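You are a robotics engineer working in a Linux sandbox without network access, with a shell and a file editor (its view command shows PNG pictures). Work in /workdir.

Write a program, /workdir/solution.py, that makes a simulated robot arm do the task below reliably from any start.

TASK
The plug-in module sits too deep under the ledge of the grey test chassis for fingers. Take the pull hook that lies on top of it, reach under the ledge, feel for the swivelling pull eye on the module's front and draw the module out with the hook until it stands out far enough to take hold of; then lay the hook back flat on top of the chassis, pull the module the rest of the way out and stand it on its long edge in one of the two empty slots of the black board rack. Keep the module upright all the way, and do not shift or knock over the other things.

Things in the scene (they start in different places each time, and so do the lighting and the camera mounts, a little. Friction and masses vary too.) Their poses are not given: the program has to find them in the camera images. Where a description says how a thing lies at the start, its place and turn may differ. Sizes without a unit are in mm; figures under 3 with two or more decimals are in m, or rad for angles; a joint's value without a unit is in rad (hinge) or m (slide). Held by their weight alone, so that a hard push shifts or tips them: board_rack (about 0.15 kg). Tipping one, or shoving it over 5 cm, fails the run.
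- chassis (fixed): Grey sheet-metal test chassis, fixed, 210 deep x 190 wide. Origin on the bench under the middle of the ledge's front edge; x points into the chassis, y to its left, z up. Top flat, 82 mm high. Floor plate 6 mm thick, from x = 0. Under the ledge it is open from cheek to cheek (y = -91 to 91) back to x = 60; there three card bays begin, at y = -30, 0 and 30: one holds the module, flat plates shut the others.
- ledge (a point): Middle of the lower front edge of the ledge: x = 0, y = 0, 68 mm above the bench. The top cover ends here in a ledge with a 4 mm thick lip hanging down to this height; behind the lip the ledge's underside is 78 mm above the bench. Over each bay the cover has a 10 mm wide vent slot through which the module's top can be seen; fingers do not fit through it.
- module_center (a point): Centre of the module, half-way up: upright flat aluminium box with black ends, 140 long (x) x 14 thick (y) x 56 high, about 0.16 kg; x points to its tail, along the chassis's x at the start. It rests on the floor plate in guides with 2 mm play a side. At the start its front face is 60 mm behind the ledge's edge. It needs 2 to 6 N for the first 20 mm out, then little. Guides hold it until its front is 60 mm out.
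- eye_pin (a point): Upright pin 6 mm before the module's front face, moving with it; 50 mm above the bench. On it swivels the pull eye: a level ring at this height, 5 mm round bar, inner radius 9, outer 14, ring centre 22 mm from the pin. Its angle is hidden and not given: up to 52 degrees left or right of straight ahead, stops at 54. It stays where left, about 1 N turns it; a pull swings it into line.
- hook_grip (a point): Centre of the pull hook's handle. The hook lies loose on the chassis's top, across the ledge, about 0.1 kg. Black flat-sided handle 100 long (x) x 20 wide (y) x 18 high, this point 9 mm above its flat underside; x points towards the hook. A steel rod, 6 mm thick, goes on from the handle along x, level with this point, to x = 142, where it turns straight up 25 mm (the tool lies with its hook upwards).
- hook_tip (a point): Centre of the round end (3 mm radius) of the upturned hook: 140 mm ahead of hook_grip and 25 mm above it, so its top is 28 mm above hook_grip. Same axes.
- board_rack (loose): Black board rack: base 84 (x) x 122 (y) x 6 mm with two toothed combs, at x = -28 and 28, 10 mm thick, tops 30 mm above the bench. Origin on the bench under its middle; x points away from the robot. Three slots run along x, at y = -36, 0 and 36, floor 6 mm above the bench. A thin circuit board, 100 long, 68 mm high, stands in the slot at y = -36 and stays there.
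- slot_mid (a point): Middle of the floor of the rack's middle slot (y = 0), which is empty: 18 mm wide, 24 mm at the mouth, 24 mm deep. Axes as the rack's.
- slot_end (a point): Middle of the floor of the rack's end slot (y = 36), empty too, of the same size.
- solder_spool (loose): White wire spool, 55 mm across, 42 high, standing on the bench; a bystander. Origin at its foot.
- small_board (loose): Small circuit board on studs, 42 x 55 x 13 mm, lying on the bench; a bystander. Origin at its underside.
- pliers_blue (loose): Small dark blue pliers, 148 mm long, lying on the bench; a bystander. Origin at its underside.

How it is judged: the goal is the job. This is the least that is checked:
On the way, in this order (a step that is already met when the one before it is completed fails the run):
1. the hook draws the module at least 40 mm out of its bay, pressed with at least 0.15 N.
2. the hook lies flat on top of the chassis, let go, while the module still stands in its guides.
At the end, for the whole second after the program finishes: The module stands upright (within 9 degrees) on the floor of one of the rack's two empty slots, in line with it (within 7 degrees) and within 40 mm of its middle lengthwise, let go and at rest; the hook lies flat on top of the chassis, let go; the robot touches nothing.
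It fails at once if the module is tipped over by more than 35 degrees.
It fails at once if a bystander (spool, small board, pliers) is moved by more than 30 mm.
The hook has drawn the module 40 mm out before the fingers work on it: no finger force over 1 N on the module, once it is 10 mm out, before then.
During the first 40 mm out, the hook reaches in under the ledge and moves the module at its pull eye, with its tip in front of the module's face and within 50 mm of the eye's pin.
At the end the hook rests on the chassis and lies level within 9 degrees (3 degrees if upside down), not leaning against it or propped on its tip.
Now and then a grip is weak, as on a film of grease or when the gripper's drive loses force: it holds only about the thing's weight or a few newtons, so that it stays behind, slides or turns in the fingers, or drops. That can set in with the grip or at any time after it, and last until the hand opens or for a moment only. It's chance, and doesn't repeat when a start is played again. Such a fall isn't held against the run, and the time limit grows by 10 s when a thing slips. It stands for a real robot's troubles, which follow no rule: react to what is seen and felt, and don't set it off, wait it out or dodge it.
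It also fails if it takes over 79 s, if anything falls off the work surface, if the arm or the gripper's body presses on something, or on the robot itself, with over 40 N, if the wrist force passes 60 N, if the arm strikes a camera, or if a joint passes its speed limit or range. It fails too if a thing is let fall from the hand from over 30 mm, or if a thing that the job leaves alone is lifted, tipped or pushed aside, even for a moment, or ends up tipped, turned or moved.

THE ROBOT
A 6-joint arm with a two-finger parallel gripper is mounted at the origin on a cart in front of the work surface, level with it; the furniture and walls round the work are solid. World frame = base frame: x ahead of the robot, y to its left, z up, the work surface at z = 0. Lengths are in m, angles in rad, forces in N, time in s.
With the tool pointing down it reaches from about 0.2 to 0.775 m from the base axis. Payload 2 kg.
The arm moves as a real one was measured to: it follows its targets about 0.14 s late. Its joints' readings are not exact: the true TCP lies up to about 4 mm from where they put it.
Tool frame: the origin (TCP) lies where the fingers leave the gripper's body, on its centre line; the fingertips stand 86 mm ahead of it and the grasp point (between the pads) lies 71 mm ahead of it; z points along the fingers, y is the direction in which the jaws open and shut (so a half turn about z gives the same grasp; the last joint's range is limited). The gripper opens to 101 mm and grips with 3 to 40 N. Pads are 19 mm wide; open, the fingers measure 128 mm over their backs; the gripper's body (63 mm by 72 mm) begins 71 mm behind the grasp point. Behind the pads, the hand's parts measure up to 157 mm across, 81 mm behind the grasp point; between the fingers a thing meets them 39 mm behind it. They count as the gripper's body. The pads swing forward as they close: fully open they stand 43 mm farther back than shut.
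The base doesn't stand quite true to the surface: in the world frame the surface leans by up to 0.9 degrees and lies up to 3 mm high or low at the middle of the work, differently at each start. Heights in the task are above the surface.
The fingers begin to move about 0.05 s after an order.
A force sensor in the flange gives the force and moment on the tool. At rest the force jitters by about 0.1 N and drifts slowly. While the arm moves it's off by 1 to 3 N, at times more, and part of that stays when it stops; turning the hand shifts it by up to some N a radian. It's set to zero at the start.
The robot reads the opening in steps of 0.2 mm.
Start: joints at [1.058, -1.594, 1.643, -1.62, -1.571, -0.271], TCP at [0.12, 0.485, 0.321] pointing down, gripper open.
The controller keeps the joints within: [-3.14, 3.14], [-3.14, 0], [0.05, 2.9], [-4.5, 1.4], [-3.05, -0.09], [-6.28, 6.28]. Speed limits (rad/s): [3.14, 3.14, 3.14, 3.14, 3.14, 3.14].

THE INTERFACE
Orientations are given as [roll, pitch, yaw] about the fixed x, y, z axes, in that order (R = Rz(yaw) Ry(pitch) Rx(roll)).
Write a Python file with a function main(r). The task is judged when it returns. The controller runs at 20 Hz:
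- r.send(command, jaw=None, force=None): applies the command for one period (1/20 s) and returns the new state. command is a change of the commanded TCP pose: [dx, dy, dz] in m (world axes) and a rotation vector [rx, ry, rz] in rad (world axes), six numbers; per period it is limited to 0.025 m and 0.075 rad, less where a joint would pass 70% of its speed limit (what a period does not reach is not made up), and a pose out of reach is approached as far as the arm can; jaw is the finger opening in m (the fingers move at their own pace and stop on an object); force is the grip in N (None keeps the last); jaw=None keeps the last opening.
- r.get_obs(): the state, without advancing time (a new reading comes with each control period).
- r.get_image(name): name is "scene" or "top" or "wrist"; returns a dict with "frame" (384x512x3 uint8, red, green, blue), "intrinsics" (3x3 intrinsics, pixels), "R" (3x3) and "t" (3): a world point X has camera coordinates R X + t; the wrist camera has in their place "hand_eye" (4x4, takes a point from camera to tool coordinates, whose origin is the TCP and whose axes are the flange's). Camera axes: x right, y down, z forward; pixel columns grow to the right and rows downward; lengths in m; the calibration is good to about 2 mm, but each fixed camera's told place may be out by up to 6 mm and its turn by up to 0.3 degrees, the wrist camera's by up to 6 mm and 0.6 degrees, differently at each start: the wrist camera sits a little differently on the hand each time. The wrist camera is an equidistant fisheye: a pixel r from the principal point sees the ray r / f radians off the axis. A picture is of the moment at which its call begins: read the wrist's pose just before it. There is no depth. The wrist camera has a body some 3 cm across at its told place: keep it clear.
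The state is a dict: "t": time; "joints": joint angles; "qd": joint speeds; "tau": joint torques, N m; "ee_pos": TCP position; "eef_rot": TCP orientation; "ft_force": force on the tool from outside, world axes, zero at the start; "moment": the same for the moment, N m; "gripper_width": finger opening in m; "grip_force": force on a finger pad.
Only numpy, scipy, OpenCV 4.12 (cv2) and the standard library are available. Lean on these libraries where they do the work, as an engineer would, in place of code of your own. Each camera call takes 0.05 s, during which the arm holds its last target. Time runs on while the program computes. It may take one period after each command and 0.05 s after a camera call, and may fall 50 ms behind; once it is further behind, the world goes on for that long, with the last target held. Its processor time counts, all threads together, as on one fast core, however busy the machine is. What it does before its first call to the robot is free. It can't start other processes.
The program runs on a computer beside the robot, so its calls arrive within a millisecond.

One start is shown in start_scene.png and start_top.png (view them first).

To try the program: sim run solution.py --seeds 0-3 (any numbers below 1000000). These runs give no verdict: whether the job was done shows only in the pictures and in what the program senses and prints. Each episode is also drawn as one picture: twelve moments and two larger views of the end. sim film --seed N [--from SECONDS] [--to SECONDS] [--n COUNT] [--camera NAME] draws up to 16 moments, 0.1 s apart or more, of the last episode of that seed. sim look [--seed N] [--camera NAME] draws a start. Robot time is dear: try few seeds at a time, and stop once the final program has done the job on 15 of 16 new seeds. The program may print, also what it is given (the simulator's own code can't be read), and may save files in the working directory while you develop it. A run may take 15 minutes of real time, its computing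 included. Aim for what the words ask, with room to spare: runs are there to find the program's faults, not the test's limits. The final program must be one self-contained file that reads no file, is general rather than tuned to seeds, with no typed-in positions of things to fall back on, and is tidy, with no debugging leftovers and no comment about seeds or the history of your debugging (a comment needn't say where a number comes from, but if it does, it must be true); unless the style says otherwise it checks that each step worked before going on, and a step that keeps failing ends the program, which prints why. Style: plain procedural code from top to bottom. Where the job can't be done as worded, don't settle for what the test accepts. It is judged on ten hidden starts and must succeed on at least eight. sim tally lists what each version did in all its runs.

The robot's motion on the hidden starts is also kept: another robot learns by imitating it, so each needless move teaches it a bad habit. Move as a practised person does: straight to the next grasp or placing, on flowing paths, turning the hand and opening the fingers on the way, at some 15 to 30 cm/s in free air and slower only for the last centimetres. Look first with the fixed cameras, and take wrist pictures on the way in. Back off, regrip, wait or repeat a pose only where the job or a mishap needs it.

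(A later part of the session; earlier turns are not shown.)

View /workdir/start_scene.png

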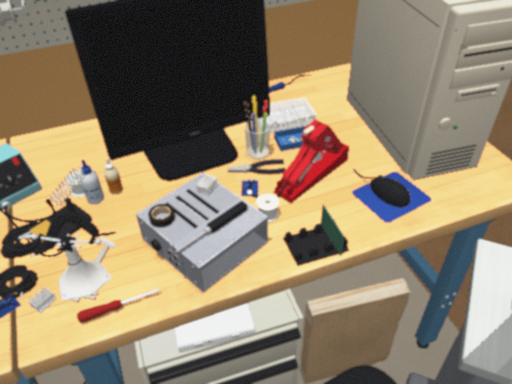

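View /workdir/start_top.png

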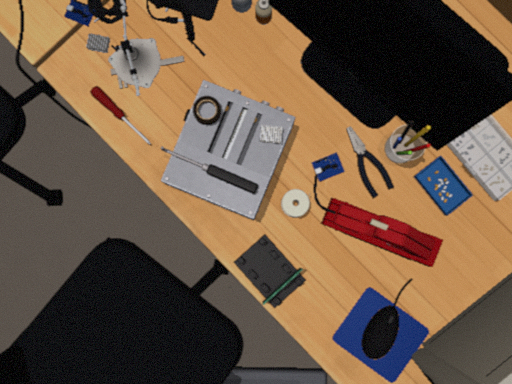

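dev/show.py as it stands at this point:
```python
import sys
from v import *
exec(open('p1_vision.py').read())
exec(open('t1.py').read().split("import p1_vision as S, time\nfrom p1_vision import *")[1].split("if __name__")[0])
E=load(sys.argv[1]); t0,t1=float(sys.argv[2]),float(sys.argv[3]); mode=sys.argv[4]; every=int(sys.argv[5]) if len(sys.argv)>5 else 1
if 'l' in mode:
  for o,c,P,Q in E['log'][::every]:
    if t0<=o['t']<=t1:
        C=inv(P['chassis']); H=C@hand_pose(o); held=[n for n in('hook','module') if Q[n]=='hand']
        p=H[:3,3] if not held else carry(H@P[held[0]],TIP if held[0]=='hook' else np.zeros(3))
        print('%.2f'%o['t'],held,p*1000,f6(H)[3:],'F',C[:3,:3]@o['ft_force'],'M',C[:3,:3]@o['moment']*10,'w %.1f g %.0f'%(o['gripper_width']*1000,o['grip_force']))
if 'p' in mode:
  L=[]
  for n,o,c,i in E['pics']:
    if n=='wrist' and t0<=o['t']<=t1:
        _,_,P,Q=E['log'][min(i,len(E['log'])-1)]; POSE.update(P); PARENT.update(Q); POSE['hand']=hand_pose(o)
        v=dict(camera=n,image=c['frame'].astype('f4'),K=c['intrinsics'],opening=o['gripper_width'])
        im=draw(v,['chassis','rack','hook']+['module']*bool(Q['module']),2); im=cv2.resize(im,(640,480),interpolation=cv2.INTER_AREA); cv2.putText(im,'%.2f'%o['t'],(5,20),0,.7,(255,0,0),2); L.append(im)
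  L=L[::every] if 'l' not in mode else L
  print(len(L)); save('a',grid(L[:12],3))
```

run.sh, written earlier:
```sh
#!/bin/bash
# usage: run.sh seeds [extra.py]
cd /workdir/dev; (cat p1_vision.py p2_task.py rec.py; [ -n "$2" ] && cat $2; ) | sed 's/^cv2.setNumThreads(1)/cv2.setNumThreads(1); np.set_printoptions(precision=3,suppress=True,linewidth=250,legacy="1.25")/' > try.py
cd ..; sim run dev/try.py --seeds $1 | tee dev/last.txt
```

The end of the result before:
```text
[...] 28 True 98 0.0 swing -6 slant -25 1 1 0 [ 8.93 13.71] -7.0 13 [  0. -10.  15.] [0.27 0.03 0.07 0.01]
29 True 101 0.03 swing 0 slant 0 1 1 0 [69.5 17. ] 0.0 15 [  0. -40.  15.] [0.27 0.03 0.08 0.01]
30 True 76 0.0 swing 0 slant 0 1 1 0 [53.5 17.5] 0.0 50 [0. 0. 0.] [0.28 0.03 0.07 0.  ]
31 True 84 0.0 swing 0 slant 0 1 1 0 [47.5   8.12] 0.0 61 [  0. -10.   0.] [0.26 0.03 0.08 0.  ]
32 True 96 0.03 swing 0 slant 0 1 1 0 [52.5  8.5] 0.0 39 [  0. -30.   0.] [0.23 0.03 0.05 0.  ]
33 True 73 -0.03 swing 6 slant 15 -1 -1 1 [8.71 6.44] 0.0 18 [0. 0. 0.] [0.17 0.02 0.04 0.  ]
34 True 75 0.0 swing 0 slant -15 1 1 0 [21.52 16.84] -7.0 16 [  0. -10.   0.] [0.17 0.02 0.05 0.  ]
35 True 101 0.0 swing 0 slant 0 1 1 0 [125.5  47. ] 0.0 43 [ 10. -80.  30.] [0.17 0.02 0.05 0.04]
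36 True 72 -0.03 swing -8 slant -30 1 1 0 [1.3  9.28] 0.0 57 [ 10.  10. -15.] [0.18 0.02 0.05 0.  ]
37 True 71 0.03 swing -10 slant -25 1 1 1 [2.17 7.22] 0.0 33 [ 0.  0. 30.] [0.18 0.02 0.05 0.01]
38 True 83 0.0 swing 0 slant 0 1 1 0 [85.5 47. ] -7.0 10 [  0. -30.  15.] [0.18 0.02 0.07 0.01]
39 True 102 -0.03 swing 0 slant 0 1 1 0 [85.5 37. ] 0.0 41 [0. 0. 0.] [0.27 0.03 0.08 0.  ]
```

```bash
cd /workdir/dev && ./run.sh 5,8,9,48 | grep -v "DBG carry\|DBG module" | cut -c1-220 | awk '/DBG slide/{printf "%s:%.1f ", substr($(NF-1),1,4), $NF*1000; next}{print}'
```

```text
seed 5: ran (23.67 s, 0.12 s of it while the program computed)
  peaks (forces smoothed over 0.04 s; joint_speed as a share of its limit): {'wrist_N': 13.41, 'joint_speed': 0.42}
  printed:
    REC 39297
    DBG plan {'bay': -0.03, 'swing': 0.0, 'drawn': -0.044, 'pivot': 0, 'slant': 0.0, 'entry': 1, 'exit': 1} 0.1055000051856041 0.037000000000000005
4.31:1.7 4.66:-0.0 5.01:-0.0 5.31:-0.0 5.66:-0.1 6.01:-0.4 6.31:-0.4 6.61:-0.4 6.91:-0.4     DBG touch 7.9667 [-0.013  0.007] [-0.021 -0.007]
8.16:-0.5 8.51:-0.5 8.86:-0.5 9.16:-0.5 9.51:-0.5 9.86:-0.5 10.1:-0.5 10.5:-0.5 10.8:-0.5     DBG pull None 10.9167 2.3020285109023835
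11.1:-0.5 11.5:-0.5 11.8:-0.5 12.1:-0.5 12.5:-0.5 12.8:-0.1 13.1:-0.3 13.5:-0.4 13.8:-0.4     DBG lay None 14.0667 [ 70.511  89.141 116.649]
    DBG laid None -0.0005426409724003136 14.4667
    DBG seat 21.3167 [ 0.032  0.032 -0.369  0.062 -0.052  0.012]
    DBG end {'rack': 1.0, 'module': 1.0} 0.00032903821416109535 0.035807109104279616 -0.1279479343228914 0.00030768520280989977 22.3167
    The module stands in the rack's end slot and the hook lies on the chassis.
seed 8: ran (23.1 s, 0.15 s of it while the program computed)
  peaks (forces smoothed over 0.04 s; joint_speed as a share of its limit): {'wrist_N': 7.72, 'joint_speed': 0.4}
  printed:
    REC 36481
    DBG plan {'bay': -0.03, 'swing': 0.0, 'drawn': -0.044, 'pivot': 0, 'slant': 0.0, 'entry': 1, 'exit': 1} 0.06950714439153671 0.026793768733739853
4.25:1.0 4.6:0.0 4.95:0.0 5.25:0.0 5.6:-0.0 5.95:0.0 6.25:0.0 6.55:0.1 6.85:0.0     DBG touch 8.0 [-0.013  0.004] [-0.019 -0.011]
8.25:-0.0 8.6:0.1 8.9:0.1 9.25:0.1 9.55:0.0 9.85:0.1 10.1:0.0 10.5:0.0 10.8:-0.0     DBG pull None 11.0 1.9631750490512454
11.2:0.0 11.6:0.0 11.9:-0.0 12.2:-0.0 12.6:0.1 12.9:-0.2 13.2:0.0 13.6:0.0 13.9:0.0     DBG lay None 14.1 [ 78.954 110.677 116.665]
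    DBG laid None 3.140293613976297e-05 14.5
    DBG seat 20.75 [-0.106 -0.096  0.631 -0.197  0.45  -0.018]
    DBG end {'rack': 1.0, 'module': 1.0} 0.000759582136584034 0.03567462997823165 0.0842806416922974 0.0008937451171799253 21.75
    The module stands in the rack's end slot and the hook lies on the chassis.
seed 9: ran (24.72 s, 0.12 s of it while the program computed)
  peaks (forces smoothed over 0.04 s; joint_speed as a share of its limit): {'wrist_N': 17.24, 'joint_speed': 0.39}
  printed:
    REC 40756
    DBG plan {'bay': 0.0, 'swing': 0.0, 'drawn': -0.044, 'pivot': 0, 'slant': 0.0, 'entry': 1, 'exit': 1} 0.0926450565457344 0.04700000000000001
4.37:-1.0 4.72:-0.2 5.07:-0.3 5.37:-0.5 5.72:-0.6 6.07:-0.7 6.37:-0.9 6.67:-0.9 6.97:-0.9 7.27:-1.0     DBG touch 8.575 [-0.013  0.002] [-0.017 -0.014]
8.77:-1.0 9.12:-1.0 9.47:-1.0 9.77:-1.0 10.1:-1.0 10.4:-1.0 10.7:-1.0 11.1:-1.0 11.4:-1.0     DBG pull None 11.625 2.4895455038523453
11.8:-1.0 12.2:-1.0 12.5:-1.0 12.8:-1.0 13.2:-1.0 13.5:-1.0 13.8:-1.0 14.2:-1.1 14.5:-1.0 14.8:-1.1     DBG lay None 15.075 [ 20.339 117.86  116.766]
    DBG laid None -0.0018262019994100954 15.475
    DBG seat 22.375 [-0.148 -0.006 -0.994 -0.039  0.469 -0.048]
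    DBG end {'rack': 0.9743589743589743, 'module': 1.0} 0.0001824740553140608 0.03588183503411624 0.06996093320502278 7.895138427511483e-05 23.375
    The module stands in the rack's end slot and the hook lies on the chassis.
seed 48: ran (25.47 s, 0.17 s of it while the program computed)
  peaks (forces smoothed over 0.04 s; joint_speed as a share of its limit): {'wrist_N': 5.5, 'joint_speed': 0.42}
  printed:
    REC 42477
    DBG plan {'bay': 0.0, 'swing': -0.10471975511965978, 'drawn': -0.028, 'pivot': 0, 'slant': -0.4363323129985824, 'entry': 1, 'exit': 1} 0.008931162767112255 0.013597007617354393
4.31:0.7 4.66:0.0 5.01:0.1 5.31:0.0 5.66:0.0 6.01:0.1 6.31:0.1 6.61:0.1 6.91:0.1 7.21:0.1 7.51:0.2 7.81:0.2     DBG touch 9.0167 [-0.013  0.002] [-0.017 -0.014]
9.26:0.1 9.61:0.2 9.91:0.2 10.2:0.2 10.5:0.2 10.8:0.2 11.1:0.2 11.5:0.2 11.8:0.1     DBG pull None 11.9667 1.8891291833526451
12.1:0.1 12.5:0.1 12.8:0.1 13.1:0.1 13.5:0.2 13.8:0.1 14.1:0.1 14.5:0.2 14.8:0.1 15.1:0.1 15.5:0.1 15.8:0.1     DBG lay None 15.9167 [ 30.575 100.237 116.592]
    DBG laid None 0.00016778312560516894 16.3167
    Taking a new grip on the module (slipped).
    Stopped: the module is no longer to be seen where it stood
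seed 5 drawn, picture: /workdir/pics/film_60_5.png
seed 8 drawn, picture: /workdir/pics/film_60_8.png
seed 9 drawn, picture: /workdir/pics/film_60_9.png
seed 48 drawn, picture: /workdir/pics/film_60_48.png
4 run
```

```bash
cd /workdir/dev && grep -A200 "seed 48: ran" last.txt | grep "DBG carry\|DBG module" | cut -c1-200; python3 show.py 42477 19 26 lp 1 | cut -c1-170
```

View /workdir/pics/a.png

View /workdir/pics/film_60_48.png

```text
    DBG module {'chassis': 0.8928571428571429, 'module': 1.0} -0.0008890371797730055 [ 44.274   3.995  34.059  -0.028  -0.031 -74.941]
    DBG module {'chassis': 0.8867924528301887, 'module': 1.0} -0.0007324012748299325 [ 44.14    3.94   34.071   0.218  -0.035 -75.743]
    DBG module {'chassis': 0.74, 'module': 1.0} -0.00033747767275901455 [ 44.1     3.935  34.088   0.224  -0.013 -78.114]
    DBG carry 19.8167 -1 0.0005736195155955954 [0.54 1.   0.  ] [ 56.268 225.069  34.014   0.111   0.187 219.652]
    DBG carry 20.1167 -1 0.0005694325060330314 [0.729 1.    0.   ] [ 48.297 223.226  35.141  -0.069   0.815 206.538]
    DBG carry 20.4167 -1 0.0005664304214910701 [0.8 1.  1. ] [ 36.502 220.891  35.201  -0.005   1.068 191.866]
    DBG carry 20.7167 -1 0.000563098591266062 [0.881 1.    1.   ] [ 24.802 218.009  35.14    0.079   1.064 190.129]
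    DBG carry 21.0667 -1 0.0005198266623786765 [0.944 1.    0.91 ] [ -9.72  211.159  35.352  -0.451   1.55  188.32 ]
    DBG carry 21.3667 -1 0.0002624782653165596 [0.946 1.    1.   ] [-51.706 202.635  35.973   1.611   2.127 195.465]
    DBG carry 21.6667 1 None [0.87 1.   1.  ] [-65.206 197.403  70.604   2.111   1.024 191.607]
19.02 [] [-16.54   8.45  60.48] [ 0.    0.03 -4.32] F [-3.71 -1.26  0.28] M [ 0.41 -0.68  0.51] w 35.9 g 0
19.12 [] [-16.61   8.51  54.14] [ 0.01  0.02 -4.33] F [-4.12 -1.14 -0.13] M [ 0.43 -0.79  0.42] w 35.9 g 0
19.17 [] [-16.51   8.54  51.91] [ 0.02  0.   -4.35] F [-2.81 -1.31  0.1 ] M [ 0.55 -0.92  0.31] w 35.9 g 0
19.22 [] [-16.48   8.58  49.69] [ 0.02 -0.01 -4.37] F [-2.95 -1.69 -0.02] M [ 0.51 -0.84  0.35] w 35.9 g 0
19.27 [] [-16.59   8.59  47.95] [ 0.01  0.01 -4.4 ] F [-3.39 -1.47 -0.65] M [ 0.48 -0.6   0.43] w 35.9 g 0
19.32 [] [-16.65   8.6   46.95] [ 0.01  0.02 -4.42] F [-3.46 -1.53 -0.4 ] M [ 0.47 -0.73  0.36] w 30.9 g 0
19.37 [] [-16.63   8.61  46.47] [ 0.01  0.01 -4.43] F [-3.55 -1.16  0.19] M [ 0.52 -0.86  0.4 ] w 24.6 g 0
19.42 [] [-16.61   8.64  46.26] [ 0.01  0.01 -4.43] F [-3.3  -1.24  0.08] M [ 0.54 -0.81  0.44] w 18.3 g 0
19.47 [] [-16.56   8.59  46.21] [ 0.01 -0.   -4.44] F [-6.   -2.97  9.88] M [-4.46  6.24 -0.54] w 12.8 g 25
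19.52 [] [-16.35   8.57  46.45] [ 0.01 -0.04 -4.44] F [-4.15 -2.63  5.03] M [-2.67  2.91 -0.41] w 12.4 g 35
19.57 [] [-16.36   8.57  46.44] [ 0.01 -0.05 -4.44] F [-4.77 -2.52  5.35] M [-2.82  3.46 -0.35] w 12.4 g 35
19.62 ['module'] [43.4   3.93 34.07] [ 0.01 -0.05 -4.45] F [-4.67 -2.66  5.6 ] M [-2.74  3.47 -0.54] w 12.4 g 35
19.67 ['module'] [43.39  3.92 34.1 ] [ 0.01 -0.05 -4.45] F [-3.87 -2.56  4.39] M [-2.44  0.83 -0.43] w 12.4 g 35
19.72 ['module'] [43.32  3.87 34.15] [ 0.01 -0.06 -4.46] F [-2.07 -2.31  1.2 ] M [-2.72 -4.57 -0.24] w 12.4 g 35
19.77 ['module'] [42.8   3.8  34.21] [ 0.01 -0.04 -4.48] F [-2.43 -1.46 -1.06] M [-0.9  -1.89  0.07] w 12.4 g 35
19.87 ['module'] [41.13  3.78 34.4 ] [ 0.    0.   -4.54] F [-3.19 -1.2  -2.06] M [ 0.42 -0.74  0.5 ] w 12.4 g 35
19.92 ['module'] [40.25  3.76 34.65] [-0.   -0.   -4.62] F [-3.14 -1.69 -1.91] M [ 0.81 -0.82  0.66] w 12.2 g 35
19.97 ['module'] [38.68  3.82 34.8 ] [-0.    0.   -4.78] F [-3.33 -1.38 -2.44] M [ 1.34 -0.33  0.82] w 12.2 g 35
20.02 ['module'] [36.72  4.02 34.98] [-0. -0. -5.] F [-3.45 -1.41 -2.87] M [1.67 0.03 0.94] w 12.2 g 35
20.07 ['module'] [34.58  4.29 35.09] [-0.   -0.   -5.25] F [-3.1  -1.61 -2.44] M [2.07 0.2  0.89] w 12.2 g 35
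20.17 ['module'] [30.85  4.81 35.24] [-0.01  0.   -5.69] F [-3.12 -1.71 -1.72] M [1.98 0.2  0.86] w 12.2 g 35
20.22 ['module'] [29.34  4.98 35.27] [-0.   -0.01 -5.84] F [-2.75 -0.94 -2.43] M [ 2.   -0.16  0.88] w 12.2 g 35
20.27 ['module'] [27.37  5.13 35.25] [-0.   -0.01 -5.96] F [-2.16 -0.99 -2.64] M [1.74 0.05 0.77] w 12.2 g 35
20.32 ['module'] [25.06  5.26 35.22] [-0.01 -0.   -6.03] F [-2.21 -0.55 -2.95] M [1.36 0.46 0.43] w 12.2 g 35
20.37 ['module'] [22.76  5.37 35.22] [-0.01 -0.   -6.06] F [-2.46 -1.36 -2.15] M [1.08 0.69 0.38] w 12.2 g 35
20.47 ['module'] [18.93  5.65 35.17] [-0.01  0.01 -6.11] F [-3.15 -1.08 -2.3 ] M [0.68 0.59 0.31] w 12.2 g 35
20.52 ['module'] [17.41  5.69 35.2 ] [-0.01  0.01 -6.12] F [-3.13 -1.29 -2.77] M [ 0.61 -0.06  0.38] w 12.2 g 35
20.57 ['module'] [15.48  5.76 35.19] [-0.01  0.   -6.12] F [-2.92 -1.58 -3.02] M [0.52 0.2  0.41] w 12.2 g 35
20.62 ['module'] [13.23  5.85 35.18] [-0.01  0.   -6.12] F [-3.   -2.8  -2.16] M [0.68 0.42 0.28] w 12.2 g 35
20.67 ['module'] [10.94  5.96 35.17] [-0.02  0.   -6.11] F [-3.74 -2.82 -2.34] M [0.74 0.61 0.37] w 12.2 g 35
20.77 ['module'] [ 6.8   6.26 35.09] [-0.01  0.01 -6.14] F [-3.09 -1.23 -2.82] M [ 0.55 -0.42  0.4 ] w 12.2 g 35
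20.82 ['module'] [ 4.18  6.38 35.12] [-0.01 -0.   -6.14] F [-1.86 -2.01 -2.95] M [ 0.24 -2.16  0.33] w 12.2 g 35
20.87 ['module'] [-0.88  6.78 35.1 ] [-0.02 -0.01 -6.14] F [-1.17 -1.39 -3.48] M [ 0.18 -1.62  0.31] w 12.2 g 35
20.92 ['module'] [-8.07  7.45 35.09] [-0.03  0.   -6.12] F [-1.69 -1.4  -3.84] M [ 0.37 -0.09  0.15] w 12.2 g 35
20.97 ['module'] [-16.01   8.26  35.1 ] [-0.03  0.01 -6.1 ] F [-3.7  -1.7  -4.06] M [0.5  0.66 0.31] w 12.2 g 35
21.02 ['module'] [-23.79   9.07  35.18] [-0.03  0.   -6.09] F [-3.2  -1.81 -2.23] M [0.71 0.65 0.29] w 12.2 g 35
21.12 ['module'] [-37.38  10.53  35.02] [-0.07  0.04 -6.1 ] F [-3.28 -1.64 -2.6 ] M [0.89 0.74 0.37] w 12.2 g 35
21.17 ['module'] [-42.95  11.    35.1 ] [-0.07  0.01 -6.1 ] F [-2.13 -1.77 -3.1 ] M [ 0.44 -1.41  0.3 ] w 12.2 g 35
21.22 ['module'] [-50.19  11.6   35.11] [-0.07  0.   -6.08] F [-2.47 -1.3  -2.26] M [ 0.56 -0.66  0.46] w 12.2 g 35
21.27 ['module'] [-58.44  12.32  35.36] [-0.07  0.02 -6.04] F [-3.02 -0.56 -2.04] M [0.61 1.17 0.42] w 12.2 g 35
21.32 ['module'] [-66.2   13.    36.44] [-0.08  0.05 -6.01] F [-4.82 -1.19 -2.48] M [0.97 2.13 0.42] w 12.2 g 35
21.42 ['module'] [-75.98  14.26  41.19] [ 0.01  0.03 -5.96] F [-4.18 -0.76 -2.95] M [0.81 1.4  0.44] w 12.2 g 35
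21.47 ['module'] [-78.58  14.34  45.31] [-0.01  0.07 -5.98] F [-4.43 -1.55 -5.28] M [0.57 2.06 0.27] w 12.2 g 35
21.52 ['module'] [-80.07  14.28  52.45] [-0.04  0.09 -6.03] F [-5.26 -1.25 -5.32] M [0.9  1.54 0.48] w 12.2 g 35
21.57 ['module'] [-80.51  13.7   61.7 ] [-0.05  0.05 -6.11] F [-3.63 -0.96 -2.77] M [1.67 1.02 0.35] w 12.2 g 35
21.62 ['module'] [-80.54  12.07  70.7 ] [-0.05 -0.01 -6.23] F [-2.07 -0.67 -1.86] M [2.3  0.49 0.53] w 12.2 g 35
21.72 ['module'] [-80.91   5.85  82.16] [-0.02 -0.06 -6.63] F [-3.33 -1.54 -0.92] M [-0.77  0.32  0.33] w 12.2 g 35
21.77 ['module'] [-81.03   3.81  84.61] [-0.02 -0.07 -6.75] F [-4.15 -1.59 -1.88] M [-0.42  0.55  0.46] w 12.2 g 35
21.82 ['module'] [-81.08   2.74  85.16] [-0.02 -0.07 -6.82] F [-3.47 -2.06 -1.61] M [0.12 0.38 0.34] w 12.2 g 35
21.87 ['module'] [-81.22   2.15  83.73] [-0.03 -0.06 -6.85] F [-3.72 -1.66 -1.9 ] M [0.28 0.42 0.42] w 12.2 g 35
21.92 ['module'] [-81.24   1.89  80.83] [-0.04 -0.05 -6.86] F [-3.56 -1.42 -2.18] M [0.38 0.35 0.36] w 12.2 g 35
21.97 ['module'] [-81.32   1.75  76.84] [-0.06 -0.03 -6.87] F [-3.2  -1.26 -3.05] M [0.54 0.56 0.37] w 12.2 g 35
22.02 ['module'] [-81.36   1.67  72.38] [-0.07 -0.02 -6.87] F [-3.61 -1.19 -1.45] M [0.8  0.31 0.45] w 12.2 g 35
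22.07 ['module'] [-81.44   1.66  67.62] [-0.08 -0.02 -6.87] F [-4.51 -1.05  0.21] M [1.54 2.46 0.45] w 12.2 g 35
22.12 ['module'] [-81.07   1.73  63.18] [-0.07 -0.08 -6.87] F [-5.06 -1.27  6.09] M [2.2  0.5  0.73] w 12.2 g 36
22.17 ['module'] [-80.95   1.79  58.63] [-0.07 -0.1  -6.87] F [-4.45 -1.38  4.67] M [1.94 0.08 0.47] w 12.2 g 36
22.22 ['module'] [-81.06   1.79  54.53] [-0.08 -0.09 -6.86] F [-5.06 -0.88  4.98] M [ 2.56 -0.46  0.75] w 12.2 g 36
22.27 ['module'] [-81.15   1.8   51.69] [-0.08 -0.08 -6.86] F [-4.56 -0.37  3.81] M [ 4.11 -1.77  1.31] w 12.2 g 36
22.32 ['module'] [-81.08   1.88  50.06] [-0.08 -0.09 -6.86] F [-2.42 -0.27 -0.1 ] M [ 4.88 -3.64  1.41] w 12.2 g 35
22.37 ['module'] [-81.59   1.63  48.48] [-0.12 -0.01 -6.87] F [-3.1  -1.42 -1.65] M [ 0.21 -0.67  0.31] w 12.2 g 35
22.42 ['module'] [-81.6    1.58  47.46] [-0.12 -0.01 -6.87] F [-3.39 -1.5  -1.39] M [ 0.56 -0.33  0.36] w 12.2 g 35
22.47 ['module'] [-81.55   1.6   46.47] [-0.12 -0.01 -6.87] F [-3.33 -1.02 -1.54] M [0.71 0.22 0.43] w 12.2 g 35
22.52 ['module'] [-81.56   1.59  45.33] [-0.12 -0.01 -6.87] F [-3.42 -1.35 -2.  ] M [0.74 0.33 0.36] w 12.2 g 35
22.57 ['module'] [-81.56   1.58  44.16] [-0.12 -0.01 -6.87] F [-3.8  -1.23 -1.85] M [0.8  0.32 0.43] w 12.2 g 35
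22.62 ['module'] [-81.55   1.59  42.96] [-0.12 -0.01 -6.87] F [-3.45 -1.95 -2.28] M [0.84 0.52 0.41] w 12.2 g 35
22.67 ['module'] [-81.57   1.59  41.7 ] [-0.12 -0.01 -6.87] F [-2.65 -1.59 -2.  ] M [0.73 0.66 0.31] w 12.2 g 35
22.72 ['module'] [-81.55   1.59  40.48] [-0.12 -0.01 -6.87] F [-2.79 -1.34 -1.92] M [0.91 0.58 0.27] w 12.2 g 35
22.77 ['module'] [-81.57   1.59  39.23] [-0.12 -0.01 -6.87] F [-3.09 -0.91 -1.98] M [0.69 0.47 0.48] w 12.2 g 35
22.82 ['module'] [-81.56   1.58  37.98] [-0.12 -0.01 -6.87] F [-3.51 -1.29 -1.72] M [0.9  0.51 0.39] w 12.2 g 35
22.87 ['module'] [-81.57   1.6   36.72] [-0.12 -0.01 -6.87] F [-3.52 -1.85 -1.27] M [0.95 0.52 0.43] w 12.2 g 35
22.92 ['module'] [-81.57   1.59  35.48] [-0.12 -0.01 -6.87] F [-2.84 -1.58 -1.75] M [0.94 0.61 0.33] w 12.2 g 35
22.97 ['module'] [-81.59   1.6   34.26] [-0.12 -0.01 -6.87] F [-2.41 -1.65 -1.96] M [0.85 0.78 0.28] w 12.2 g 35
23.02 ['module'] [-81.6    1.58  33.17] [-0.12 -0.01 -6.87] F [-3.2  -1.31 -2.34] M [0.84 0.6  0.24] w 12.2 g 35
23.07 ['module'] [-81.61   1.58  32.28] [-0.13 -0.01 -6.87] F [-3.47 -1.8  -2.47] M [0.81 0.58 0.37] w 12.2 g 35
23.12 ['module'] [-81.61   1.59  31.61] [-0.12 -0.01 -6.87] F [-3.96 -2.34 -2.46] M [0.9  0.47 0.41] w 12.2 g 35
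23.17 ['module'] [-81.6    1.58  31.08] [-0.13 -0.01 -6.87] F [-3.39 -1.67 -2.07] M [0.78 0.43 0.44] w 12.2 g 35
23.22 ['module'] [-81.62   1.59  30.59] [-0.12 -0.01 -6.87] F [-3.27 -1.99 -2.67] M [0.69 0.54 0.45] w 12.2 g 35
23.27 ['module'] [-81.58   1.59  30.2 ] [-0.12 -0.01 -6.87] F [-3.04 -1.65 -2.07] M [0.82 0.54 0.39] w 12.2 g 35
23.32 ['module'] [-81.58   1.6   29.77] [-0.12 -0.01 -6.87] F [-2.74 -1.41 -1.94] M [0.98 0.64 0.34] w 12.2 g 35
23.37 ['module'] [-81.58   1.59  29.36] [-0.12 -0.01 -6.87] F [-3.37 -1.97 -2.1 ] M [0.9  0.55 0.37] w 12.2 g 35
23.42 ['module'] [-81.57   1.58  28.98] [-0.12 -0.01 -6.87] F [-3.42 -1.68 -1.91] M [0.73 0.61 0.42] w 12.2 g 35
23.47 ['module'] [-81.56   1.59  28.58] [-0.12 -0.01 -6.87] F [-3.15 -1.75 -1.79] M [0.82 0.59 0.37] w 12.2 g 35
23.52 ['module'] [-81.58   1.59  28.17] [-0.12 -0.01 -6.87] F [-3.48 -1.85 -1.44] M [0.94 0.46 0.37] w 12.2 g 35
23.57 ['module'] [-81.59   1.59  27.75] [-0.12 -0.01 -6.87] F [-3.76 -1.4  -1.53] M [0.89 0.48 0.34] w 12.2 g 35
23.62 ['module'] [-81.57   1.6   27.38] [-0.12 -0.01 -6.87] F [-3.58 -1.81 -1.83] M [0.82 0.38 0.31] w 12.2 g 35
23.67 ['module'] [-81.57   1.58  27.  ] [-0.12 -0.01 -6.87] F [-3.59 -1.25 -1.82] M [0.7  0.54 0.35] w 12.2 g 35
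23.72 ['module'] [-81.6    1.58  26.68] [-0.12 -0.01 -6.87] F [-3.2  -1.26 -1.84] M [0.77 0.49 0.37] w 12.2 g 35
23.77 ['module'] [-81.6    1.58  26.48] [-0.12 -0.01 -6.87] F [-3.21 -1.66 -1.63] M [0.83 0.48 0.4 ] w 12.2 g 35
23.82 ['module'] [-81.6    1.58  26.37] [-0.12 -0.01 -6.87] F [-3.11 -1.61 -1.78] M [0.8  0.61 0.28] w 12.2 g 35
23.87 ['module'] [-81.59   1.6   26.32] [-0.12 -0.01 -6.87] F [-3.15 -1.28 -1.91] M [0.72 0.57 0.4 ] w 12.2 g 35
23.92 ['module'] [-81.48   1.59  26.39] [-0.12 -0.03 -6.87] F [-3.34 -1.55  0.27] M [ 0.58 -0.85  0.4 ] w 17.4 g 0
23.97 ['module'] [-81.37   1.62  26.49] [-0.12 -0.05 -6.87] F [-3.38 -1.42  0.18] M [ 0.67 -0.68  0.45] w 23.7 g 0
24.02 ['module'] [-81.36   1.61  26.5 ] [-0.11 -0.05 -6.87] F [-3.35 -1.35  0.07] M [ 0.53 -0.69  0.32] w 30.0 g 0
24.07 ['module'] [-81.35   1.63  26.5 ] [-0.11 -0.05 -6.87] F [-3.22 -1.45  0.28] M [ 0.6  -0.71  0.39] w 31.9 g 0
24.17 [] [-140.79    8.46   38.87] [-0.11 -0.04 -6.87] F [-3.39 -1.59 -0.12] M [ 0.58 -0.69  0.42] w 31.9 g 0
9
```

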